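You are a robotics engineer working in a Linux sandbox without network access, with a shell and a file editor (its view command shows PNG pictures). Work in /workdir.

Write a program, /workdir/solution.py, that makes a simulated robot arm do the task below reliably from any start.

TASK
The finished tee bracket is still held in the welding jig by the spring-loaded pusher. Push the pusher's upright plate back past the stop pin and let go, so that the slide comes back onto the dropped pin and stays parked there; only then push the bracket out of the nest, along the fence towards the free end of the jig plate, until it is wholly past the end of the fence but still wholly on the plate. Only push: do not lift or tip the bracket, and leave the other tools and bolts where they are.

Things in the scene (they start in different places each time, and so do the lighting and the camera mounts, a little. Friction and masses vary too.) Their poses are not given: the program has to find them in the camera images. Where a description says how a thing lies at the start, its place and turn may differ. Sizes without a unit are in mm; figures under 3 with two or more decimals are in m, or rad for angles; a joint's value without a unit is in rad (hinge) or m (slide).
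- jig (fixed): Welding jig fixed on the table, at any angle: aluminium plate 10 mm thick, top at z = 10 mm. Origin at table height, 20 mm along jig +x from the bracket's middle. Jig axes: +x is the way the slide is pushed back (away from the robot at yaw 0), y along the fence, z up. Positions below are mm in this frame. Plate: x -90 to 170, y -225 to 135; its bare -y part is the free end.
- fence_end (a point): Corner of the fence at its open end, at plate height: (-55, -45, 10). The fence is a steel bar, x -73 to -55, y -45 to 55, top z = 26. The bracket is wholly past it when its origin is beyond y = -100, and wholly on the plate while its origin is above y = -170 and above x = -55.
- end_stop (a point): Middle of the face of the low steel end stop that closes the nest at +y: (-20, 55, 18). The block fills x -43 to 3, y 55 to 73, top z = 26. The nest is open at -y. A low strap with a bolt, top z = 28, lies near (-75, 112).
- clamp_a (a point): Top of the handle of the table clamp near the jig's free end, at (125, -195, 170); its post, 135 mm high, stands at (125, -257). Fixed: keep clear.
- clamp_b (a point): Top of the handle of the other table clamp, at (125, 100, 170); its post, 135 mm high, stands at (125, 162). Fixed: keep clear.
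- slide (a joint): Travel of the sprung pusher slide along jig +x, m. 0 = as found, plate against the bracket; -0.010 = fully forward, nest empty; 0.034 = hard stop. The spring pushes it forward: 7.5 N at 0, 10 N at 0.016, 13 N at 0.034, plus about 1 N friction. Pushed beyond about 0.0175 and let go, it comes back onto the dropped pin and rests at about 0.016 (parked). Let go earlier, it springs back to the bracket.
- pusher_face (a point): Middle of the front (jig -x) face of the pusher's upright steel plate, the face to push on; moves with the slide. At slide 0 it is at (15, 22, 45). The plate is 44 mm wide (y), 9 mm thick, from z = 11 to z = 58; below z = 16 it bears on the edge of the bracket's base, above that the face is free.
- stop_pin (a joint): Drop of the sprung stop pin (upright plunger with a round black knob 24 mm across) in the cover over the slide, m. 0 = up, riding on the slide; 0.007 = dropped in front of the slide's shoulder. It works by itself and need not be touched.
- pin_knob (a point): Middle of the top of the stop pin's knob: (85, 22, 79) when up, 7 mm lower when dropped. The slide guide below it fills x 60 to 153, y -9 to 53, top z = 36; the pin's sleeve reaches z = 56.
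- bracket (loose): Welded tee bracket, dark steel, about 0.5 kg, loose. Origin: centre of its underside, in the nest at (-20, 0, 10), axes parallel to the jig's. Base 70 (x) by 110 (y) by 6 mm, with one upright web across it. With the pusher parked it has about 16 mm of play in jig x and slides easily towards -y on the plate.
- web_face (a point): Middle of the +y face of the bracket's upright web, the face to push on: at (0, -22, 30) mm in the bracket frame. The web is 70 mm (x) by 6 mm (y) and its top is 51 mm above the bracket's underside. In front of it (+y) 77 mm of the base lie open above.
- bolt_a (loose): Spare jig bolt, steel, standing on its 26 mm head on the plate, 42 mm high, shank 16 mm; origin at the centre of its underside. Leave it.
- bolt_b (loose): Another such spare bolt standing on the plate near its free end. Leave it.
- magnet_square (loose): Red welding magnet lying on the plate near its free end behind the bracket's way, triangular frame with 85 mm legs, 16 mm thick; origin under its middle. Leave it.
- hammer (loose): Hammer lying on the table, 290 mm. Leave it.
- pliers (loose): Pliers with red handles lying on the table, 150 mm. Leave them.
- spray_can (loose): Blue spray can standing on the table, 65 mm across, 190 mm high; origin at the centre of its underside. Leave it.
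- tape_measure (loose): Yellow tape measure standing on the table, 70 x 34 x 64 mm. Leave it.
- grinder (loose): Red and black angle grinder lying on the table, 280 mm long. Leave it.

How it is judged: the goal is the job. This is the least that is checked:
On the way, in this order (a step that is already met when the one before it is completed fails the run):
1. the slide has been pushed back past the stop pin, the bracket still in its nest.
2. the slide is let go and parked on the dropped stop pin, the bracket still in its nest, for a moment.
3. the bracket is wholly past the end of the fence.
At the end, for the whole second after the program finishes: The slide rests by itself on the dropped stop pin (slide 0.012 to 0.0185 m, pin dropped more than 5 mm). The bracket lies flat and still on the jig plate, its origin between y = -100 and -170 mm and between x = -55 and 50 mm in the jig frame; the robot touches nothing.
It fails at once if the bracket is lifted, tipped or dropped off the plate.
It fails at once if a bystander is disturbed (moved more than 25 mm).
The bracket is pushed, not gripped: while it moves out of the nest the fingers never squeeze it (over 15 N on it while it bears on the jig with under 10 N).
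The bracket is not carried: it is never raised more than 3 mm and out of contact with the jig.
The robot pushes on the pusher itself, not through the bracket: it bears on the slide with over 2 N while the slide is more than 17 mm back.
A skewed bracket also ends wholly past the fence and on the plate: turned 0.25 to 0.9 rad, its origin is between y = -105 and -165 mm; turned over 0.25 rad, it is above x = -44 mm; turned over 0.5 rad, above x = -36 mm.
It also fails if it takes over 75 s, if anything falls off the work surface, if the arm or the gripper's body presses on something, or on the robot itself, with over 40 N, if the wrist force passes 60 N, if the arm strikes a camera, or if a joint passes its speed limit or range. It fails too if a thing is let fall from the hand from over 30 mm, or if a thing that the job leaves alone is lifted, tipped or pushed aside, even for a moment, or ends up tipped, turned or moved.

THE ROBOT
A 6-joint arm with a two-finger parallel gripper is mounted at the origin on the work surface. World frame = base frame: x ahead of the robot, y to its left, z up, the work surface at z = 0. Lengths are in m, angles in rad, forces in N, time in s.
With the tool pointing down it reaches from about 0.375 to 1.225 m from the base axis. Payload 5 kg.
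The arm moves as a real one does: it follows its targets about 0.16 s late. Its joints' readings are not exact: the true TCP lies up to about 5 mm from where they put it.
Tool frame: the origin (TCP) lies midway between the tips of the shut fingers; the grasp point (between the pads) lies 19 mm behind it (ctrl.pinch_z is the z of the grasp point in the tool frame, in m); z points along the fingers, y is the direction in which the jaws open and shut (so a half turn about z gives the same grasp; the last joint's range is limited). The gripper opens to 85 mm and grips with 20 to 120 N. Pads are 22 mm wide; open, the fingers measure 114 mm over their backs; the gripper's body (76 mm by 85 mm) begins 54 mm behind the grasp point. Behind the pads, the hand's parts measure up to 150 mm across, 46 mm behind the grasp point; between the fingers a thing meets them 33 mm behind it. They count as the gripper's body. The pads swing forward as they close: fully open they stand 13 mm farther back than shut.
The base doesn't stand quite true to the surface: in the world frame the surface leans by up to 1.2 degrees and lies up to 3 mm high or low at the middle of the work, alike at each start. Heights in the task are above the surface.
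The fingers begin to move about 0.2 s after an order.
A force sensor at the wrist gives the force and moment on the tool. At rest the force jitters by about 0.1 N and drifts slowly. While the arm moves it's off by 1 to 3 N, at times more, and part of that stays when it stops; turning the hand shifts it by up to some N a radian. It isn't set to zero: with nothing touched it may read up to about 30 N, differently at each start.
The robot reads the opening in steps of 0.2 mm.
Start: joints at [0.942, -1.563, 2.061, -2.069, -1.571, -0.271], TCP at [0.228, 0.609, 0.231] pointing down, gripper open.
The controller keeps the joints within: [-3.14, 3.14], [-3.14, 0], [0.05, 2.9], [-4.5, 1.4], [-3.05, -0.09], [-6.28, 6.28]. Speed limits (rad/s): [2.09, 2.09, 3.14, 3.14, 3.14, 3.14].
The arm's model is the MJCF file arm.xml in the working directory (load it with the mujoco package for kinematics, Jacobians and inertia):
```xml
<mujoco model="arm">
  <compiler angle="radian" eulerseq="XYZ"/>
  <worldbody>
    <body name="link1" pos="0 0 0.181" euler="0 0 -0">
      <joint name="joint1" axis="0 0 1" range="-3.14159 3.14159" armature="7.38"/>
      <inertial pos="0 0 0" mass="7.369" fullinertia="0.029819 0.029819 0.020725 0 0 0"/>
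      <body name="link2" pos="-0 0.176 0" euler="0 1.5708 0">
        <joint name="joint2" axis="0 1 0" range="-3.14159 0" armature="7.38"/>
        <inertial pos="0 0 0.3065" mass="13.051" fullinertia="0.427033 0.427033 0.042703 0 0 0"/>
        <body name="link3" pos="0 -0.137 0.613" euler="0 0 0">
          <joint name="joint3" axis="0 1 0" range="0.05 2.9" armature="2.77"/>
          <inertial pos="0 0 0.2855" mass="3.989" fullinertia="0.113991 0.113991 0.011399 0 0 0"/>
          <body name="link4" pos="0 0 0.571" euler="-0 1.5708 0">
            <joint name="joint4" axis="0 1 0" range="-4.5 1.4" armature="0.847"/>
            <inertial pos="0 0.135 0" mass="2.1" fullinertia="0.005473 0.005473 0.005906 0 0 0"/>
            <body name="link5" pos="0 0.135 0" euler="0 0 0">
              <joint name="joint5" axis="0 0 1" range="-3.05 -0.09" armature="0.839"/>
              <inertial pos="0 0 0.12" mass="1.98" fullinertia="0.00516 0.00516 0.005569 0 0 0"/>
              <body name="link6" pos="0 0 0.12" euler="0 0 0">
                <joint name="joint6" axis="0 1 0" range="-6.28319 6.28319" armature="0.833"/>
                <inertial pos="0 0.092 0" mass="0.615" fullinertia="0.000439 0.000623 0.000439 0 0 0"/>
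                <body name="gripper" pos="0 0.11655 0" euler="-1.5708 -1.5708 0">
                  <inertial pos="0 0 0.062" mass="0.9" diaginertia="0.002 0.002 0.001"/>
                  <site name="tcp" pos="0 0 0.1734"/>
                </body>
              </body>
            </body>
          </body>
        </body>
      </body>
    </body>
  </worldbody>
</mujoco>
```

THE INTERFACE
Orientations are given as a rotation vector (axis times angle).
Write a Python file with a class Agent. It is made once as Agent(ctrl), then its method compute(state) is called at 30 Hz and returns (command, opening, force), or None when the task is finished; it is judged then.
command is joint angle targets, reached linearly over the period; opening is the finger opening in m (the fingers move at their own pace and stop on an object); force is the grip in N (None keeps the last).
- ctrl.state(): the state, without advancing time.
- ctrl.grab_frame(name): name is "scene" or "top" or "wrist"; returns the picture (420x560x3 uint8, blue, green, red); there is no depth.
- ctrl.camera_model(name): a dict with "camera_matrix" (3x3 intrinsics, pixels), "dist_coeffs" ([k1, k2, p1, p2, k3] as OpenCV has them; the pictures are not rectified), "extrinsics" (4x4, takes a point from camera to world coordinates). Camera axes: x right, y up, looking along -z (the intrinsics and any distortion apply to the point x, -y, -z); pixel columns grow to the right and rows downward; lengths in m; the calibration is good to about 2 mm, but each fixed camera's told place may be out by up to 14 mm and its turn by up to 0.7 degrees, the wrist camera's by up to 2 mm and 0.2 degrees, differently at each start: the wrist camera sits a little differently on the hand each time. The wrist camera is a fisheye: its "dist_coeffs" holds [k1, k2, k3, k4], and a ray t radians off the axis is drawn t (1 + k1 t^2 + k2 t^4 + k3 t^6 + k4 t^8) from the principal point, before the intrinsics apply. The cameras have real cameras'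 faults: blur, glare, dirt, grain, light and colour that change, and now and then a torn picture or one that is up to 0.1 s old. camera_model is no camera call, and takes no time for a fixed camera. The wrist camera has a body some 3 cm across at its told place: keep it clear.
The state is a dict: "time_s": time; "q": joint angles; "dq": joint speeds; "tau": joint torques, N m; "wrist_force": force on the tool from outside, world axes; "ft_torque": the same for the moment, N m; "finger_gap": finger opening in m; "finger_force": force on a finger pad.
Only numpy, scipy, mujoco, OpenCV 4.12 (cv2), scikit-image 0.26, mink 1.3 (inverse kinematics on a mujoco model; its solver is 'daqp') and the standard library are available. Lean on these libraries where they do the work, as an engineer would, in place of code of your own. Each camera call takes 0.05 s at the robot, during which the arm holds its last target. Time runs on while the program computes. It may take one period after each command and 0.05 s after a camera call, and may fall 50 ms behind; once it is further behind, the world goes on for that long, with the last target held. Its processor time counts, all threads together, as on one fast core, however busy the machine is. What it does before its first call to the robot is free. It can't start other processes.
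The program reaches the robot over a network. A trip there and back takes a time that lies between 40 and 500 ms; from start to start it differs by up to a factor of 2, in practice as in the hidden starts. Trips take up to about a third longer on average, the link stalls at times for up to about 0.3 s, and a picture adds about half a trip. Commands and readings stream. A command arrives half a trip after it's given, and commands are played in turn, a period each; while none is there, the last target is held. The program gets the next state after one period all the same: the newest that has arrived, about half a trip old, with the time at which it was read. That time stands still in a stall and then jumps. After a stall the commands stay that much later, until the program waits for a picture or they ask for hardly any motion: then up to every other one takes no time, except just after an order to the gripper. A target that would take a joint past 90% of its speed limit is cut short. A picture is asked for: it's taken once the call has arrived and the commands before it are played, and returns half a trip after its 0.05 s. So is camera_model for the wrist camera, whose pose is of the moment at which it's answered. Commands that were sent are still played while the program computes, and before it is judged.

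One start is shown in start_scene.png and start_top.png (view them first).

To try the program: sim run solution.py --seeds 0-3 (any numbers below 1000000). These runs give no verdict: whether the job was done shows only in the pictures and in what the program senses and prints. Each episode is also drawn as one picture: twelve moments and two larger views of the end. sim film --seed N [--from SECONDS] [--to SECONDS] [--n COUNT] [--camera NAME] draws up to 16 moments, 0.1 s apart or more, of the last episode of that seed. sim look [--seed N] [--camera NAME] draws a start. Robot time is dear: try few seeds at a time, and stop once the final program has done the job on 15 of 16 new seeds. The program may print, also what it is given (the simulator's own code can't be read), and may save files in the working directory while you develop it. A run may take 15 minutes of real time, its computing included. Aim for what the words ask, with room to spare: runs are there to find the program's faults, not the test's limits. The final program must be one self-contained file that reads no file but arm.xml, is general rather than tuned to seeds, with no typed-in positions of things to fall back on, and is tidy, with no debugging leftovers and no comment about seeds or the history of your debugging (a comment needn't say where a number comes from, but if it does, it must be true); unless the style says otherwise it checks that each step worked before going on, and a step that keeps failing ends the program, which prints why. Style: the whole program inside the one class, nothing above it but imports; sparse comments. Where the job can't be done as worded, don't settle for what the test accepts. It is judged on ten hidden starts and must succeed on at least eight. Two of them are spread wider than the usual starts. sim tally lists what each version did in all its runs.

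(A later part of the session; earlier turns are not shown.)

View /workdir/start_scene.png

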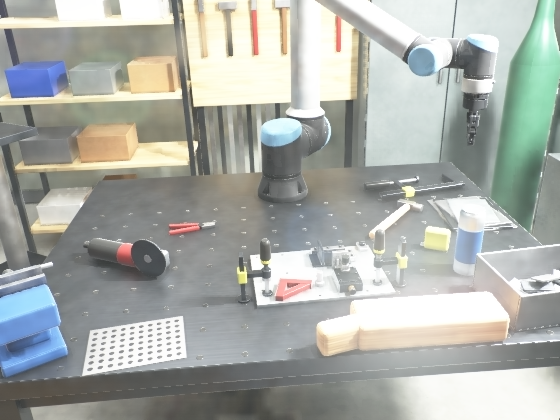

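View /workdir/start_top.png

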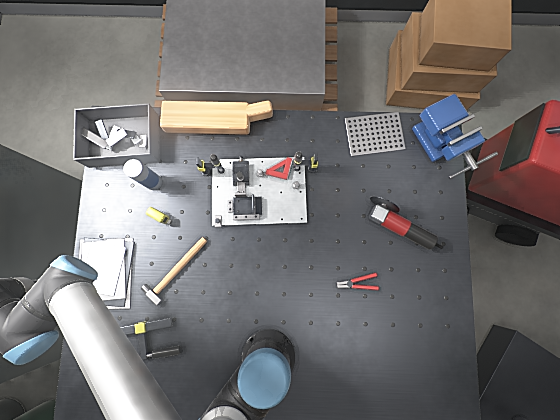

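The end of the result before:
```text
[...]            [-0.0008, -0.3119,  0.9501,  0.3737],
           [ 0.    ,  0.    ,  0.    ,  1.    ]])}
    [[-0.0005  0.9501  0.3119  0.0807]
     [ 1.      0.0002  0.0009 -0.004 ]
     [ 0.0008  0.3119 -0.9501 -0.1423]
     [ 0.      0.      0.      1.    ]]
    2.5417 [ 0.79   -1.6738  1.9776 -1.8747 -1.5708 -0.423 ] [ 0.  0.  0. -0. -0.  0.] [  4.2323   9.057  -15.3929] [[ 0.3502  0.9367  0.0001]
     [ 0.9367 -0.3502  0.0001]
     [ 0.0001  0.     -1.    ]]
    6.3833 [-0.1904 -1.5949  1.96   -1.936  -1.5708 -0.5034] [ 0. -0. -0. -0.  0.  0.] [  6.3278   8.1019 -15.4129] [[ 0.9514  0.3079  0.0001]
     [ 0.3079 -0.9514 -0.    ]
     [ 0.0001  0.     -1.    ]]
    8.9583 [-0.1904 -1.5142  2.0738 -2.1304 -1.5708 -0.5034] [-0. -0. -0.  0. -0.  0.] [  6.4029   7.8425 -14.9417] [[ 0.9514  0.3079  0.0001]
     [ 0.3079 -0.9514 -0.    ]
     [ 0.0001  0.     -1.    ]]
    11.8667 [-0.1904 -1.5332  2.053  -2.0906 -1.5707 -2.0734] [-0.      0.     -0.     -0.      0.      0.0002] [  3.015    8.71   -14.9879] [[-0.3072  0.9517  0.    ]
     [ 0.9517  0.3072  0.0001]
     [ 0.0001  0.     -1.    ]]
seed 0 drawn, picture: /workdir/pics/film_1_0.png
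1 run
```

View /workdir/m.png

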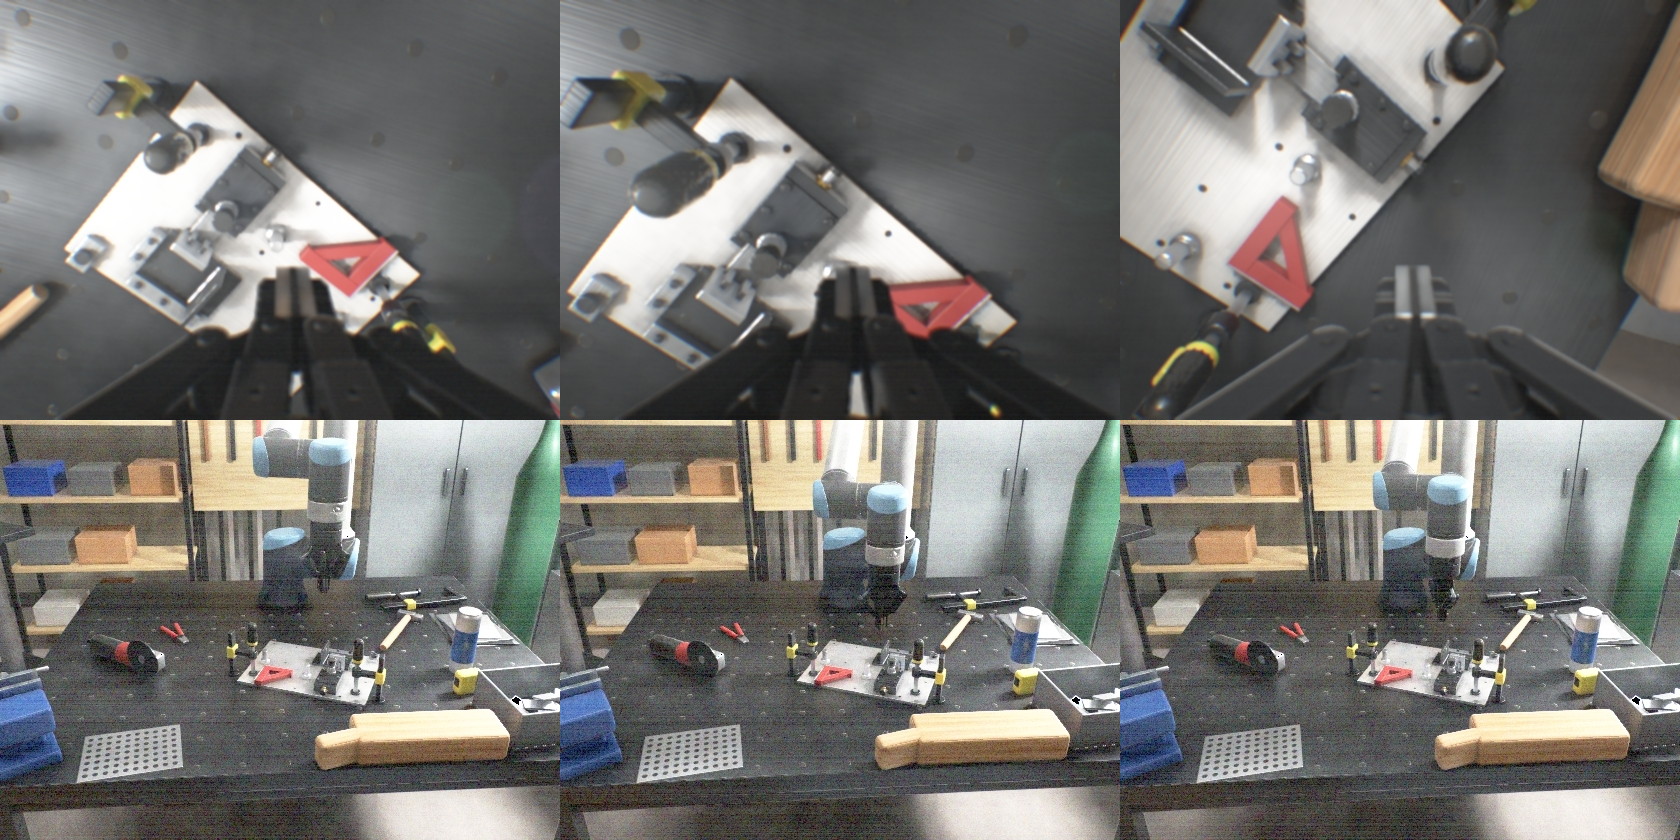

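```bash
cd /workdir; python -c "
import cv2,numpy as np,pickle
r=pickle.load(open('data/probe.pk','rb'))
im=[a[1] for a in r[5::2]]
z=lambda a:cv2.resize(a,None,fx=3,fy=3,interpolation=cv2.INTER_CUBIC)
cv2.imwrite('m.png',np.vstack([np.hstack([z(im[0][120:340,50:330]),z(im[1][160:380,20:300])]),np.hstack([z(im[2][0:220,10:290]),cv2.resize(r[6][1][200:310,225:365],None,fx=6,fy=6,interpolation=cv2.INTER_CUBIC)])]))"
```

View /workdir/m.png

View /workdir/pics/film_1_0.png

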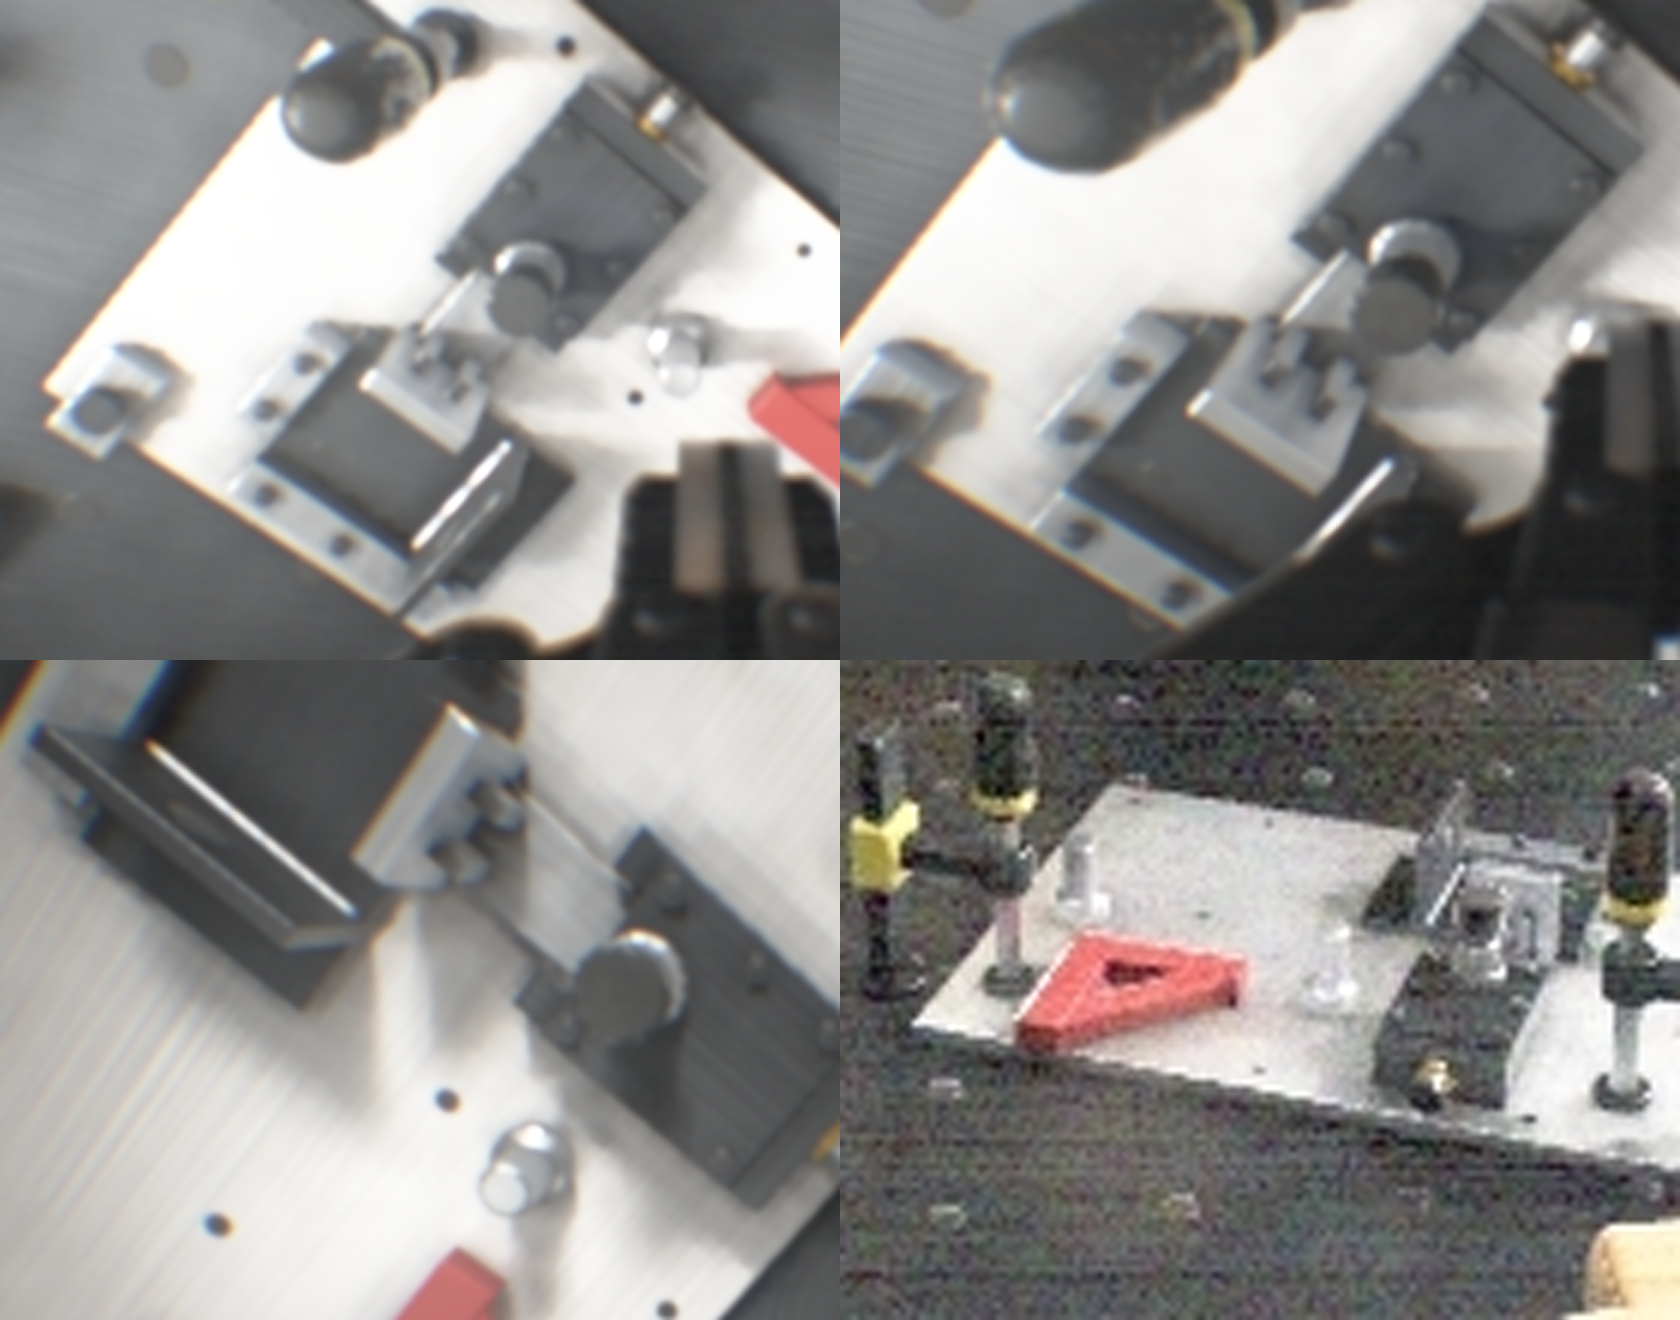

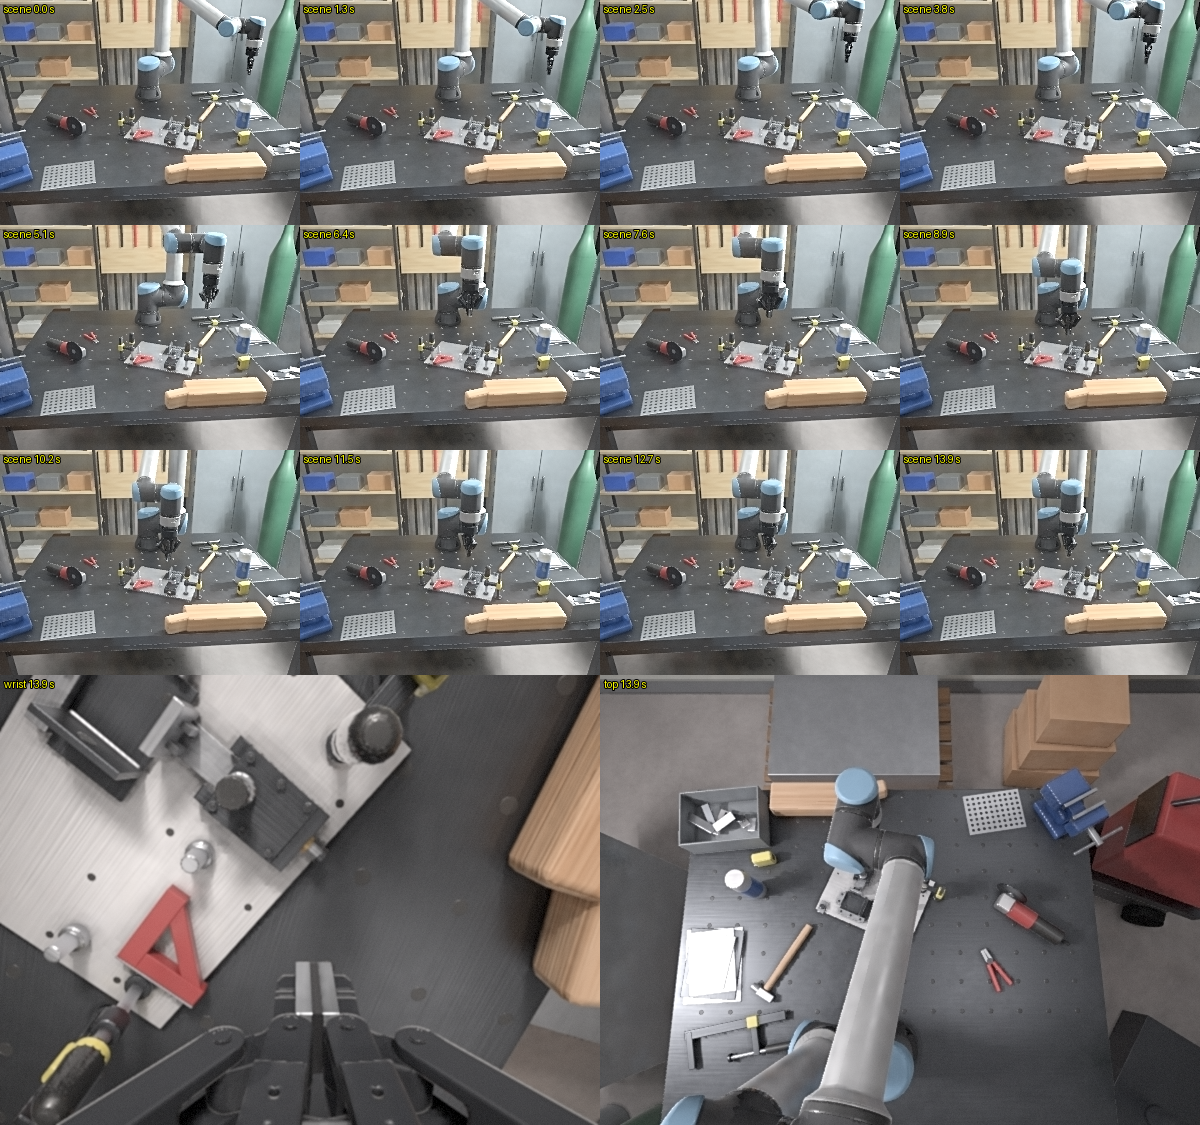

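```bash
cd /workdir; cat > solution.py <<'E'
import cv2
import mink
import mujoco
import numpy as np
from scipy.ndimage import gaussian_filter1d
from scipy.optimize import least_squares
from scipy.spatial.transform import Rotation


class Agent:
    """Parks the jig's pusher on its stop pin, then pushes the bracket out of the nest.

    Lengths are in m. A hand pose is (x, y, z, yaw) of the TCP in the jig frame, fingers
    shut and pointing down, yaw being the side on which the wrist camera sits.
    """

    class Failed(Exception):
        pass

    PERIOD = 1 / 30
    GRIP = 60.0
    JOINT_SPEED = np.array([0.9, 0.9, 1.2, 1.2, 1.2, 1.8])
    FINGER_HALF = 0.011
    TRAVEL_Z = 0.30
    CLEAR_Z = 0.085

    # Outlines are (x0, x1, y0, y1) in the frame of the jig or the bracket.
    PLATE = (-0.090, 0.170, -0.225, 0.135)
    PLATE_Z = 0.010
    GUIDE = (0.060, 0.153, -0.009, 0.053)
    NEST = (-0.055, 0.015, -0.055, 0.055)
    BASE = (-0.035, 0.035, -0.055, 0.055)
    BASE_Z = 0.016
    WEB_Y = -0.022
    PUSHER_X, PUSHER_Y = 0.015, 0.022
    SLIDE_PUSH_Z = 0.040
    WEB_PUSH_Z = 0.032
    SLIDE_STROKE = 0.0255
    GOAL = np.array([-0.016, -0.135])

    def __init__(self, ctrl):
        self.ctrl = ctrl
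        model = mujoco.MjModel.from_xml_path("arm.xml")
        self.solver = mink.Configuration(model)
        self.reader = mink.Configuration(model)
        self.task = mink.FrameTask("tcp", "site", position_cost=1.0, orientation_cost=0.5)
        self.limits = [mink.ConfigurationLimit(model)]
        self.jig = np.eye(4)
        self.state = self.target = self.pose = None
        self.steps = self.job()

    def compute(self, state):
        self.state = state
        if self.target is None:
            self.target = np.array(state["q"], float)
        if next(self.steps, "done") == "done":
            return None
        return self.target.copy(), 0.0, self.GRIP

    # The job

    def job(self):
        try:
            yield from self.find_jig()
            yield from self.park_slide()
            yield from self.eject_bracket()
            print("Done: the slide is parked and the bracket is past the fence.")
        except self.Failed as reason:
            print(f"Stopped: {reason}.")
            if self.pose is not None and self.pose[2] < self.CLEAR_Z:
                yield from self.rise()

    def find_jig(self):
        for _ in range(3):
            self.jig = self.spot_jig(self.shoot("top", 3))
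            shots = []
            for x, y, z in ((0.035, -0.085, 0.31), (0.045, 0.005, 0.28),
                            (0.010, -0.130, 0.30), (0.070, -0.040, 0.33)):
                yield from self.swing((x, y, z, 0.0))
                shots.append(self.shoot("wrist"))
                if self.fit_jig(shots[-2:]) and len(shots) > 1:
                    return
            yield from self.play(self.home, 2.5)
            yield from self.settle()
        raise self.Failed("the jig could not be located")

    def park_slide(self):
        expected = self.PUSHER_X - self.FINGER_HALF
        back = expected - 0.020

        def at(x, z=self.SLIDE_PUSH_Z):
            return x, self.PUSHER_Y, z, 0.0

        yield from self.move(at(back, self.CLEAR_Z), 0.18)
        yield from self.feel(at(back), 0.04, 10.0)
        zero = self.force()
        trace = yield from self.feel(at(expected + 0.011), 0.018, 25.0, zero)
        touch = self.contact_edge(trace)
        if touch is None or abs(touch - expected) > 0.009:
            yield from self.move(at(back), 0.03)
            raise self.Failed("the pusher was not felt where it was seen")
        for extra in (0.0, 0.002, 0.004):
            yield from self.feel(at(touch + self.SLIDE_STROKE + extra), 0.018, 28.0, zero)
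            yield from self.wait(0.4)
            trace = yield from self.feel(at(touch - 0.008), 0.018, 35.0, zero)
            # The spring follows the fingers back only as far as the pin lets it.
            release = self.contact_edge(trace[::-1])
            if release is not None and 0.011 < release - touch < 0.021:
                print(f"Slide parked {1000 * (release - touch):.1f} mm back.")
                yield from self.move(at(back), 0.04)
                return
        raise self.Failed("the slide does not stay on the stop pin")

    def eject_bracket(self):
        centre = np.array([np.mean(self.NEST[:2]), np.mean(self.NEST[2:])])
        for pushes in range(4):
            centre, turn = yield from self.look_at_bracket(centre)
            print(f"Bracket at {np.round(1000 * centre)} mm, turned {turn:.2f} rad.")
            if abs(centre[1] - self.GOAL[1]) < 0.020 and -0.034 < centre[0] < 0.030:
                return
            if centre[1] < self.GOAL[1] or abs(turn) > 0.5 or pushes == 3:
                break
            yield from self.push_bracket(centre, turn)
            centre = self.GOAL
        raise self.Failed("the bracket could not be brought to its place past the fence")

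    def push_bracket(self, centre, turn):
        # The web is ahead of the bracket's middle, so the bracket trails straight behind it.
        reach = self.WEB_Y + self.FINGER_HALF
        along = np.array([-np.sin(turn), np.cos(turn)])
        start = centre + along * (reach + 0.022)
        end = self.GOAL + (0.0, reach)
        yaw = -np.pi / 2
        yield from self.move((*start, self.CLEAR_Z, yaw), 0.18)
        yield from self.feel((*start, self.WEB_PUSH_Z, yaw), 0.04, 10.0)
        yield from self.feel((*end, self.WEB_PUSH_Z, yaw), 0.03, 14.0)
        yield from self.move((end[0], end[1] + 0.015, self.WEB_PUSH_Z, yaw), 0.05)

    def look_at_bracket(self, near):
        yield from self.rise()
        for dx, dy in ((0.0, 0.0), (0.025, 0.02), (-0.025, -0.02)):
            yield from self.move((near[0] + dx, near[1] + 0.045 + dy, 0.21, -np.pi / 2), 0.18)
            found = self.spot_bracket(self.shoot("wrist"))
            if found:
                return found
        raise self.Failed("the bracket could not be seen")

    @staticmethod
    def contact_edge(trace):
        """TCP x at which the lasting load at the end of the trace sets in, or None."""
        x, loaded = trace[:, 0], -trace[:, 3] > 4.0
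        if not loaded[-1] or loaded.all():
            return None
        last_free = np.flatnonzero(~loaded)[-1]
        return x[last_free:last_free + 2].mean()

    # Motion

    def tcp(self, q):
        self.reader.update(np.asarray(q, float))
        return self.reader.get_transform_frame_to_world("tcp", "site").as_matrix()

    def force(self):
        return self.jig[:3, :3].T @ self.state["wrist_force"]

    def solve(self, pose, q):
        down = self.frame(pose[:3], (0, 0, pose[3])) @ np.diag([1.0, -1.0, -1.0, 1.0])
        self.task.set_target(mink.SE3.from_matrix(self.jig @ down))
        self.solver.update(q)
        for _ in range(100):
            if np.linalg.norm(self.task.compute_error(self.solver)) < 2e-5:
                return self.solver.q
            step = mink.solve_ik(self.solver, [self.task], 1.0, "daqp", 1e-6, limits=self.limits)
            self.solver.integrate_inplace(step / max(1.0, np.abs(step).max() / 0.2), 1.0)
        raise self.Failed("the jig is out of reach")

    def ramp(self, cruise):
        """Progress from 0 to 1, a value a period, with smooth speeding up and slowing down."""
        blend = np.hanning(round(np.clip(cruise / 2, 0.3, 0.6) / self.PERIOD) + 2)[1:-1]
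        speed = np.convolve(np.ones(max(1, int(np.ceil(cruise / self.PERIOD)))), blend)
        return np.cumsum(speed) / speed.sum()

    def wait(self, seconds):
        for _ in range(round(seconds / self.PERIOD)):
            yield

    def settle(self):
        for _ in range(round(2.5 / self.PERIOD)):
            yield
            near = np.abs(self.state["q"] - self.target).max() < 0.002
            if near and np.abs(self.state["dq"]).max() < 0.004:
                return

    def play(self, q, least=0.3):
        start = self.target
        for u in self.ramp(max(least, np.max(np.abs(q - start) / self.JOINT_SPEED))):
            self.target = start + u * (q - start)
            yield

    def swing(self, pose):
        """Joint-space move high above the table."""
        seed = self.target.copy()
        now = self.tcp(seed)
        goal = self.jig @ (*pose[:3], 1.0)
        pan = np.arctan2(goal[1], goal[0]) - np.arctan2(now[1, 3], now[0, 3])
        twist = self.heading(now) + pan - self.heading(self.jig) - pose[3]
        seed[0] += pan
        seed[5] += (twist + np.pi) % (2 * np.pi) - np.pi
        yield from self.play(self.solve(pose, seed), 0.5)
        self.pose = np.array(pose)
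        yield from self.settle()

    def line(self, pose, speed):
        start, change = self.pose, np.array(pose) - self.pose
        cruise = max(np.linalg.norm(change[:3]) / speed, abs(change[3]) / 1.3)
        for u in self.ramp(cruise):
            self.pose = start + u * change
            self.target = self.solve(self.pose, self.target)
            yield

    def move(self, pose, speed):
        yield from self.line(pose, speed)
        yield from self.settle()

    def rise(self):
        yield from self.line((*self.pose[:2], self.CLEAR_Z, self.pose[3]), 0.10)

    def feel(self, pose, speed, limit, zero=None):
        """Straight move under a force limit; returns rows of TCP position and force."""
        zero = self.force() if zero is None else zero
        origin, trace = self.pose, []
        for _ in self.move(pose, speed):
            yield
            place = np.linalg.solve(self.jig, self.tcp(self.state["q"])[:, 3])[:3]
            load = self.force() - zero
            trace.append([*place, *load])
            if np.linalg.norm(load) > limit:
                break
        else:
            return np.array(trace)
        yield from self.move(origin, 0.08)
        raise self.Failed(f"the fingers met {np.linalg.norm(load):.0f} N at {np.round(1000 * place)} mm")

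    # Vision

    @staticmethod
    def frame(position, rotvec):
        matrix = np.eye(4)
        matrix[:3, :3] = Rotation.from_rotvec(rotvec).as_matrix()
        matrix[:3, 3] = position
        return matrix

    @staticmethod
    def heading(matrix):
        return np.arctan2(matrix[1, 0], matrix[0, 0])

    def shoot(self, name, count=1):
        frames = [self.ctrl.grab_frame(name)[:, :, 1] for _ in range(count)]
        model = self.ctrl.camera_model(name)
        return {
            "image": np.median(frames, axis=0).astype(np.float32),
            "matrix": np.array(model["camera_matrix"], float),
            "dist": np.array(model["dist_coeffs"], float),
            "camera": np.array(model["extrinsics"]) @ np.diag([1.0, -1.0, -1.0, 1.0]),
            "hand": self.tcp(self.target) if name == "wrist" else None,
        }

    def sample(self, shot, frame, points):
        """Brightness at a 2-d array of points given in frame, and which of them are in view."""
        world = points.reshape(-1, 3) @ frame[:3, :3].T + frame[:3, 3]
        eye, hand = shot["camera"][:3, 3], shot["hand"]
        rays = (world - eye) @ shot["camera"][:3, :3]
        project = cv2.projectPoints if hand is None else cv2.fisheye.projectPoints
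        pixels = project(rays[:, None], np.zeros(3), np.zeros(3), shot["matrix"], shot["dist"])[0][:, 0]
        seen = ((pixels > 1) & (pixels < np.array(shot["image"].shape[::-1]) - 2)).all(axis=1)
        seen &= np.linalg.norm(rays[:, :2], axis=1) < 1.2 * rays[:, 2]
        if hand is not None:
            origin = (eye - hand[:3, 3]) @ hand[:3, :3]
            slopes = (world - eye) @ hand[:3, :3]
            # The fingertips and the knuckles hide what lies behind them.
            for z, half_x, half_y in ((0.0, 0.017, 0.024), (-0.050, 0.026, 0.080)):
                hit = origin + slopes * ((z - origin[2]) / slopes[:, 2:])
                seen &= (hit[:, 0] > half_x) | (np.abs(hit[:, 1]) > half_y)
        grid = pixels.reshape(*points.shape[:2], 2).astype(np.float32)
        return cv2.remap(shot["image"], grid, None, cv2.INTER_LINEAR), seen.reshape(grid.shape[:2])

    def search(self, shot, frame, z, centre, half, cell, patches, turns):
        """Best match of a pattern lying at height z in frame: score, origin and turn.

        The pattern is painted from (outline, shade) patches, the first being the largest.
        """
        axis = np.arange(-round(half / cell), round(half / cell) + 1) * cell
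        x, y = np.meshgrid(centre[0] + axis, centre[1] + axis)
        view, seen = self.sample(shot, frame, np.dstack([x, y, np.full_like(x, z)]))
        if not seen.any():
            return 0.0, np.array(centre), 0.0
        fill = float(view[seen].mean())
        view[~seen] = fill
        x0, x1, y0, y1 = patches[0][0]
        x, y = np.meshgrid(np.arange(x0, x1, cell), np.arange(y0, y1, cell))
        pattern = np.zeros(x.shape, np.float32)
        for (left, right, low, high), shade in patches:
            pattern[(x >= left) & (x <= right) & (y >= low) & (y <= high)] = shade
        middle, best = len(axis) // 2, (-1.0, None, None)
        for turn in turns:
            warp = cv2.getRotationMatrix2D((middle, middle), np.degrees(turn), 1.0)
            turned = cv2.warpAffine(view, warp, view.shape, borderValue=fill)
            _, score, _, corner = cv2.minMaxLoc(cv2.matchTemplate(turned, pattern, cv2.TM_CCOEFF_NORMED))
            if score > best[0]:
                offset = (np.array(corner) - middle) * cell - (x0, y0)
                best = score, centre + warp[:, :2].T @ offset, turn
        return best

    def jig_pattern(self):
        surround = np.add(self.PLATE, (-0.03, 0.03, -0.03, 0.03))
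        return [(surround, 0.0), (self.PLATE, 1.0), (self.GUIDE, 0.0), (self.NEST, 0.0)]

    def spot_jig(self, shot):
        """Rough jig frame from the top camera, anywhere in reach and at any angle."""
        _, origin, turn = self.search(shot, np.eye(4), self.PLATE_Z, (0.65, 0.0), 0.75, 0.007,
                                      self.jig_pattern(), np.radians(np.arange(-180, 180, 4)))
        return self.frame((*origin, 0.0), (0, 0, turn))

    def plate_edges(self, shot, jig, span):
        """Sight rays to the plate's rim: eye, direction, outward normal, rim offset, side."""
        x0, x1, y0, y1 = self.PLATE
        corners = np.array([(x0, y0), (x1, y0), (x1, y1), (x0, y1), (x0, y0)])
        offsets = np.arange(-span, span, 0.0005)
        eye, rows = shot["camera"][:3, 3], []
        for side, (a, b) in enumerate(zip(corners, corners[1:])):
            length = np.linalg.norm(b - a)
            normal = np.array([b[1] - a[1], a[0] - b[0], 0.0]) / length
            rim = np.linspace((*a, self.PLATE_Z), (*b, self.PLATE_Z), round(length / 0.005))[2:-2]
            shade, seen = self.sample(shot, jig, rim[:, None] + offsets[:, None] * normal)
            drop = -gaussian_filter1d(shade, 2.0, axis=1, order=1, mode="nearest")
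            peak = drop.argmax(axis=1)
            good = seen.all(axis=1) & (drop.max(axis=1) > 2.5) & (peak > 1) & (peak < len(offsets) - 2)
            for point in rim[good] + offsets[peak[good], None] * normal:
                rows.append([*eye, *((jig @ (*point, 1.0))[:3] - eye), *normal, rim[0] @ normal, side])
        return np.array(rows).reshape(-1, 11)

    def fit_jig(self, shots):
        """Refines the jig frame on the plate's rim in wrist pictures; False if they disagree."""
        score, origin, turn = self.search(shots[-1], self.jig, self.PLATE_Z, (0.04, -0.045), 0.28, 0.004,
                                          self.jig_pattern(), np.radians(np.arange(-8, 9)))
        if score < 0.4:
            return False
        rough = self.jig @ self.frame((*origin, 0.0), (0, 0, turn))

        def placed(p):
            return self.frame(p[:3], (*p[3:5], 0)) @ self.frame((0, 0, 0), (0, 0, p[5]))

        def misses(p, rays):
            jig = placed(p)
            eye, ray = (rays[:, :3] - jig[:3, 3]) @ jig[:3, :3], rays[:, 3:6] @ jig[:3, :3]
            hit = eye + ray * ((self.PLATE_Z - eye[:, 2:]) / ray[:, 2:])
            return ((hit * rays[:, 6:9]).sum(axis=1) - rays[:, 9] - p[6]) / 0.001

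        def cost(p, rays):
            # p[6] is how far glare spreads the bright plate. Height, lean and spread are small.
            miss = misses(p, rays)
            robust = np.sign(miss) * np.sqrt(np.log1p(miss ** 2))
            return np.r_[robust, p[2] / 0.004, p[3:5] / 0.008, p[6] / 0.0003]

        p = np.array([*rough[:2, 3], 0, 0, 0, self.heading(rough), 0])
        for span in (0.014, 0.007, 0.005):
            rays = np.vstack([self.plate_edges(shot, placed(p), span) for shot in shots])
            if len(rays) < 40:
                return False
            p = least_squares(cost, p, args=(rays,), x_scale=0.001, max_nfev=25).x
        fitting = np.abs(misses(p, rays)) < 1.5
        support = np.bincount(rays[fitting, 10].astype(int), minlength=4)
        if fitting.mean() < 0.6 or np.sort(support)[1] < 15 * len(shots) or abs(p[2]) > 0.015:
            return False
        self.jig = placed(p)
        return True

    def spot_bracket(self, shot):
        """Middle and turn of the dark base on the bright plate, or None."""
        surround = np.add(self.BASE, (-0.012, 0.012, -0.012, 0.012))
        score, centre, turn = self.search(shot, self.jig, self.BASE_Z, (-0.02, -0.07), 0.17, 0.0015,
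                                          [(surround, 1.0), (self.BASE, 0.0)], np.arange(-0.6, 0.61, 0.04))
        return (centre, turn) if score > 0.5 else None
E
for s in $(seq 8 39); do sim look --seed $s --camera top >/dev/null; done
cat > t1.py <<'E'
import pickle,cv2,numpy as np,time
from solution import Agent
np.set_printoptions(precision=4,suppress=True)
r=pickle.load(open('data/probe.pk','rb'))
a=Agent(None)
def shot(rec,im=None):
    n,i,cm,st=rec
    class C:
        grab_frame=lambda s,n: i if im is None else im
        camera_model=lambda s,n:cm
    a.ctrl=C(); a.target=st['q']; return a.shoot(n)
for x in r:
    if x[0]=='wrist': print((np.linalg.inv(a.tcp(x[3]['q']))@x[2]['extrinsics'])[:3].ravel())
out=[]
for k in list(range(1,9))+list(range(11,43)):
    s=shot(r[0],cv2.imread(f'pics/look_{k}.png')); t=time.process_time()
    sc,o,tn=a.search(s,np.eye(4),a.PLATE_Z,(0.65,0.),.75,.007,a.jig_pattern(),np.radians(np.arange(-180,180,4)))
    t=time.process_time()-t
    s2=a.search(s,np.eye(4),a.PLATE_Z,(0.65,0.),.75,.007,a.jig_pattern(),tn+np.radians(np.arange(40,320,4)))[0]
    print(k,round(sc,2),round(s2,2),o,round(tn,2),round(t,2))
    x,y=np.meshgrid(np.arange(.21,-.13,-.002),np.arange(.175,-.265,-.002),indexing='ij')
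    out.append(a.sample(s,a.frame((*o,0),(0,0,tn)),np.dstack([x,y,x*0+.01]))[0])
cv2.imwrite('m.png',np.vstack([np.hstack(out[i:i+8]) for i in range(0,40,8)]))
a.jig=a.spot_jig(shot(r[0])); print(a.jig)
for ss in ([5],[7],[5,7],[5,9],[7,9]):
    t=time.process_time();print(ss,a.fit_jig([shot(r[i]) for i in ss]),time.process_time()-t);print(a.jig[:3].ravel())
E
python t1.py
```

View /workdir/m.png

```text
[-0.0005  0.9501  0.3119  0.0807  1.      0.0002  0.0009 -0.004   0.0008
  0.3119 -0.9501 -0.1423]
[-0.0005  0.9501  0.3119  0.0807  1.      0.0002  0.0009 -0.004   0.0008
  0.3119 -0.9501 -0.1423]
[-0.0005  0.9501  0.3119  0.0807  1.      0.0002  0.0009 -0.004   0.0008
  0.3119 -0.9501 -0.1423]
[-0.0005  0.9501  0.3119  0.0807  1.      0.0002  0.0009 -0.004   0.0008
  0.3119 -0.9501 -0.1423]
[-0.0004  0.9501  0.312   0.0807  1.      0.0002  0.0009 -0.004   0.0008
  0.312  -0.9501 -0.1423]
1 0.76 0.56 [0.5157 0.109 ] -0.42 0.1
2 0.71 0.51 [0.5056 0.1912] -0.21 0.1
3 0.77 0.52 [ 0.5505 -0.0321] -0.07 0.1
4 0.75 0.5 [0.5688 0.0502] 0.21 0.09
5 0.74 0.52 [0.5444 0.0806] -0.07 0.1
6 0.78 0.55 [0.5371 0.07  ] -0.21 0.11
7 0.77 0.5 [0.5292 0.1003] -0.21 0.1
8 0.76 0.51 [0.5251 0.0328] 0.28 0.08
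11 0.8 0.52 [0.5059 0.1442] 0.21 0.09
12 0.74 0.53 [0.5339 0.0786] 0.14 0.09
13 0.77 0.53 [0.5335 0.0628] -0.42 0.08
14 0.55 0.52 [1.1526 0.6712] -1.47 0.08
15 0.8 0.58 [0.4936 0.1344] 0.21 0.08
16 0.71 0.57 [0.516  0.1389] -0.21 0.08
17 0.73 0.53 [0.5395 0.1098] 0.28 0.07
18 0.66 0.6 [0.5534 0.1076] -0.42 0.09
19 0.72 0.58 [0.5143 0.1678] 0.14 0.08
20 0.83 0.53 [ 0.5085 -0.0793] -0.42 0.08
21 0.59 0.51 [0.5683 0.1239] -0.42 0.09
22 0.77 0.54 [0.513  0.0336] -0.07 0.09
23 0.66 0.51 [0.4943 0.0386] 0.28 0.08
24 0.71 0.55 [0.5569 0.1712] -0.35 0.08
25 0.65 0.53 [0.4876 0.0616] 0.21 0.09
26 0.79 0.55 [0.5658 0.0115] -0.35 0.08
27 0.8 0.54 [0.5173 0.0922] -0.28 0.08
28 0.75 0.59 [ 0.5765 -0.062 ] -0.07 0.08
29 0.75 0.54 [0.5013 0.0645] 0.21 0.08
30 0.79 0.5 [0.5659 0.071 ] -0.21 0.08
31 0.82 0.53 [0.5349 0.0316] -0.42 0.09
32 0.72 0.53 [0.5052 0.1144] 0.35 0.08
33 0.7 0.59 [0.5611 0.081 ] 0.07 0.08
34 0.74 0.55 [ 0.4993 -0.0139] -0.42 0.08
35 0.67 0.52 [0.5664 0.1873] -0.28 0.08
36 0.73 0.5 [0.5855 0.1017] -0.28 0.08
37 0.8 0.5 [0.4874 0.132 ] 0.07 0.08
38 0.74 0.61 [0.4777 0.0671] 0.35 0.08
39 0.74 0.52 [0.5167 0.05  ] -0.14 0.08
40 0.82 0.5 [0.5273 0.0578] -0.21 0.08
41 0.74 0.56 [0.5402 0.1251] -0.35 0.08
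42 0.72 0.57 [ 0.5832 -0.03  ] -0.14 0.08
[[ 0.9135  0.4067  0.      0.5157]
 [-0.4067  0.9135 -0.      0.109 ]
 [-0.      0.      1.      0.    ]
 [ 0.      0.      0.      1.    ]]
[5] False 0.046006985
[ 0.9135  0.4067  0.      0.5157 -0.4067  0.9135 -0.      0.109  -0.
  0.      1.      0.    ]
[7] False 0.020821133000000103
[ 0.9135  0.4067  0.      0.5157 -0.4067  0.9135 -0.      0.109  -0.
  0.      1.      0.    ]
[5, 7] False 0.023235143000000846
[ 0.9135  0.4067  0.      0.5157 -0.4067  0.9135 -0.      0.109  -0.
  0.      1.      0.    ]
[5, 9] False 0.06089125599999967
[ 0.9135  0.4067  0.      0.5157 -0.4067  0.9135 -0.      0.109  -0.
  0.      1.      0.    ]
[7, 9] False 0.053213803000000226
[ 0.9135  0.4067  0.      0.5157 -0.4067  0.9135 -0.      0.109  -0.
  0.      1.      0.    ]
[ WARN:0@7.422] global loadsave.cpp:1063 imwrite_ Unsupported depth image for selected encoder is fallbacked to CV_8U.
```

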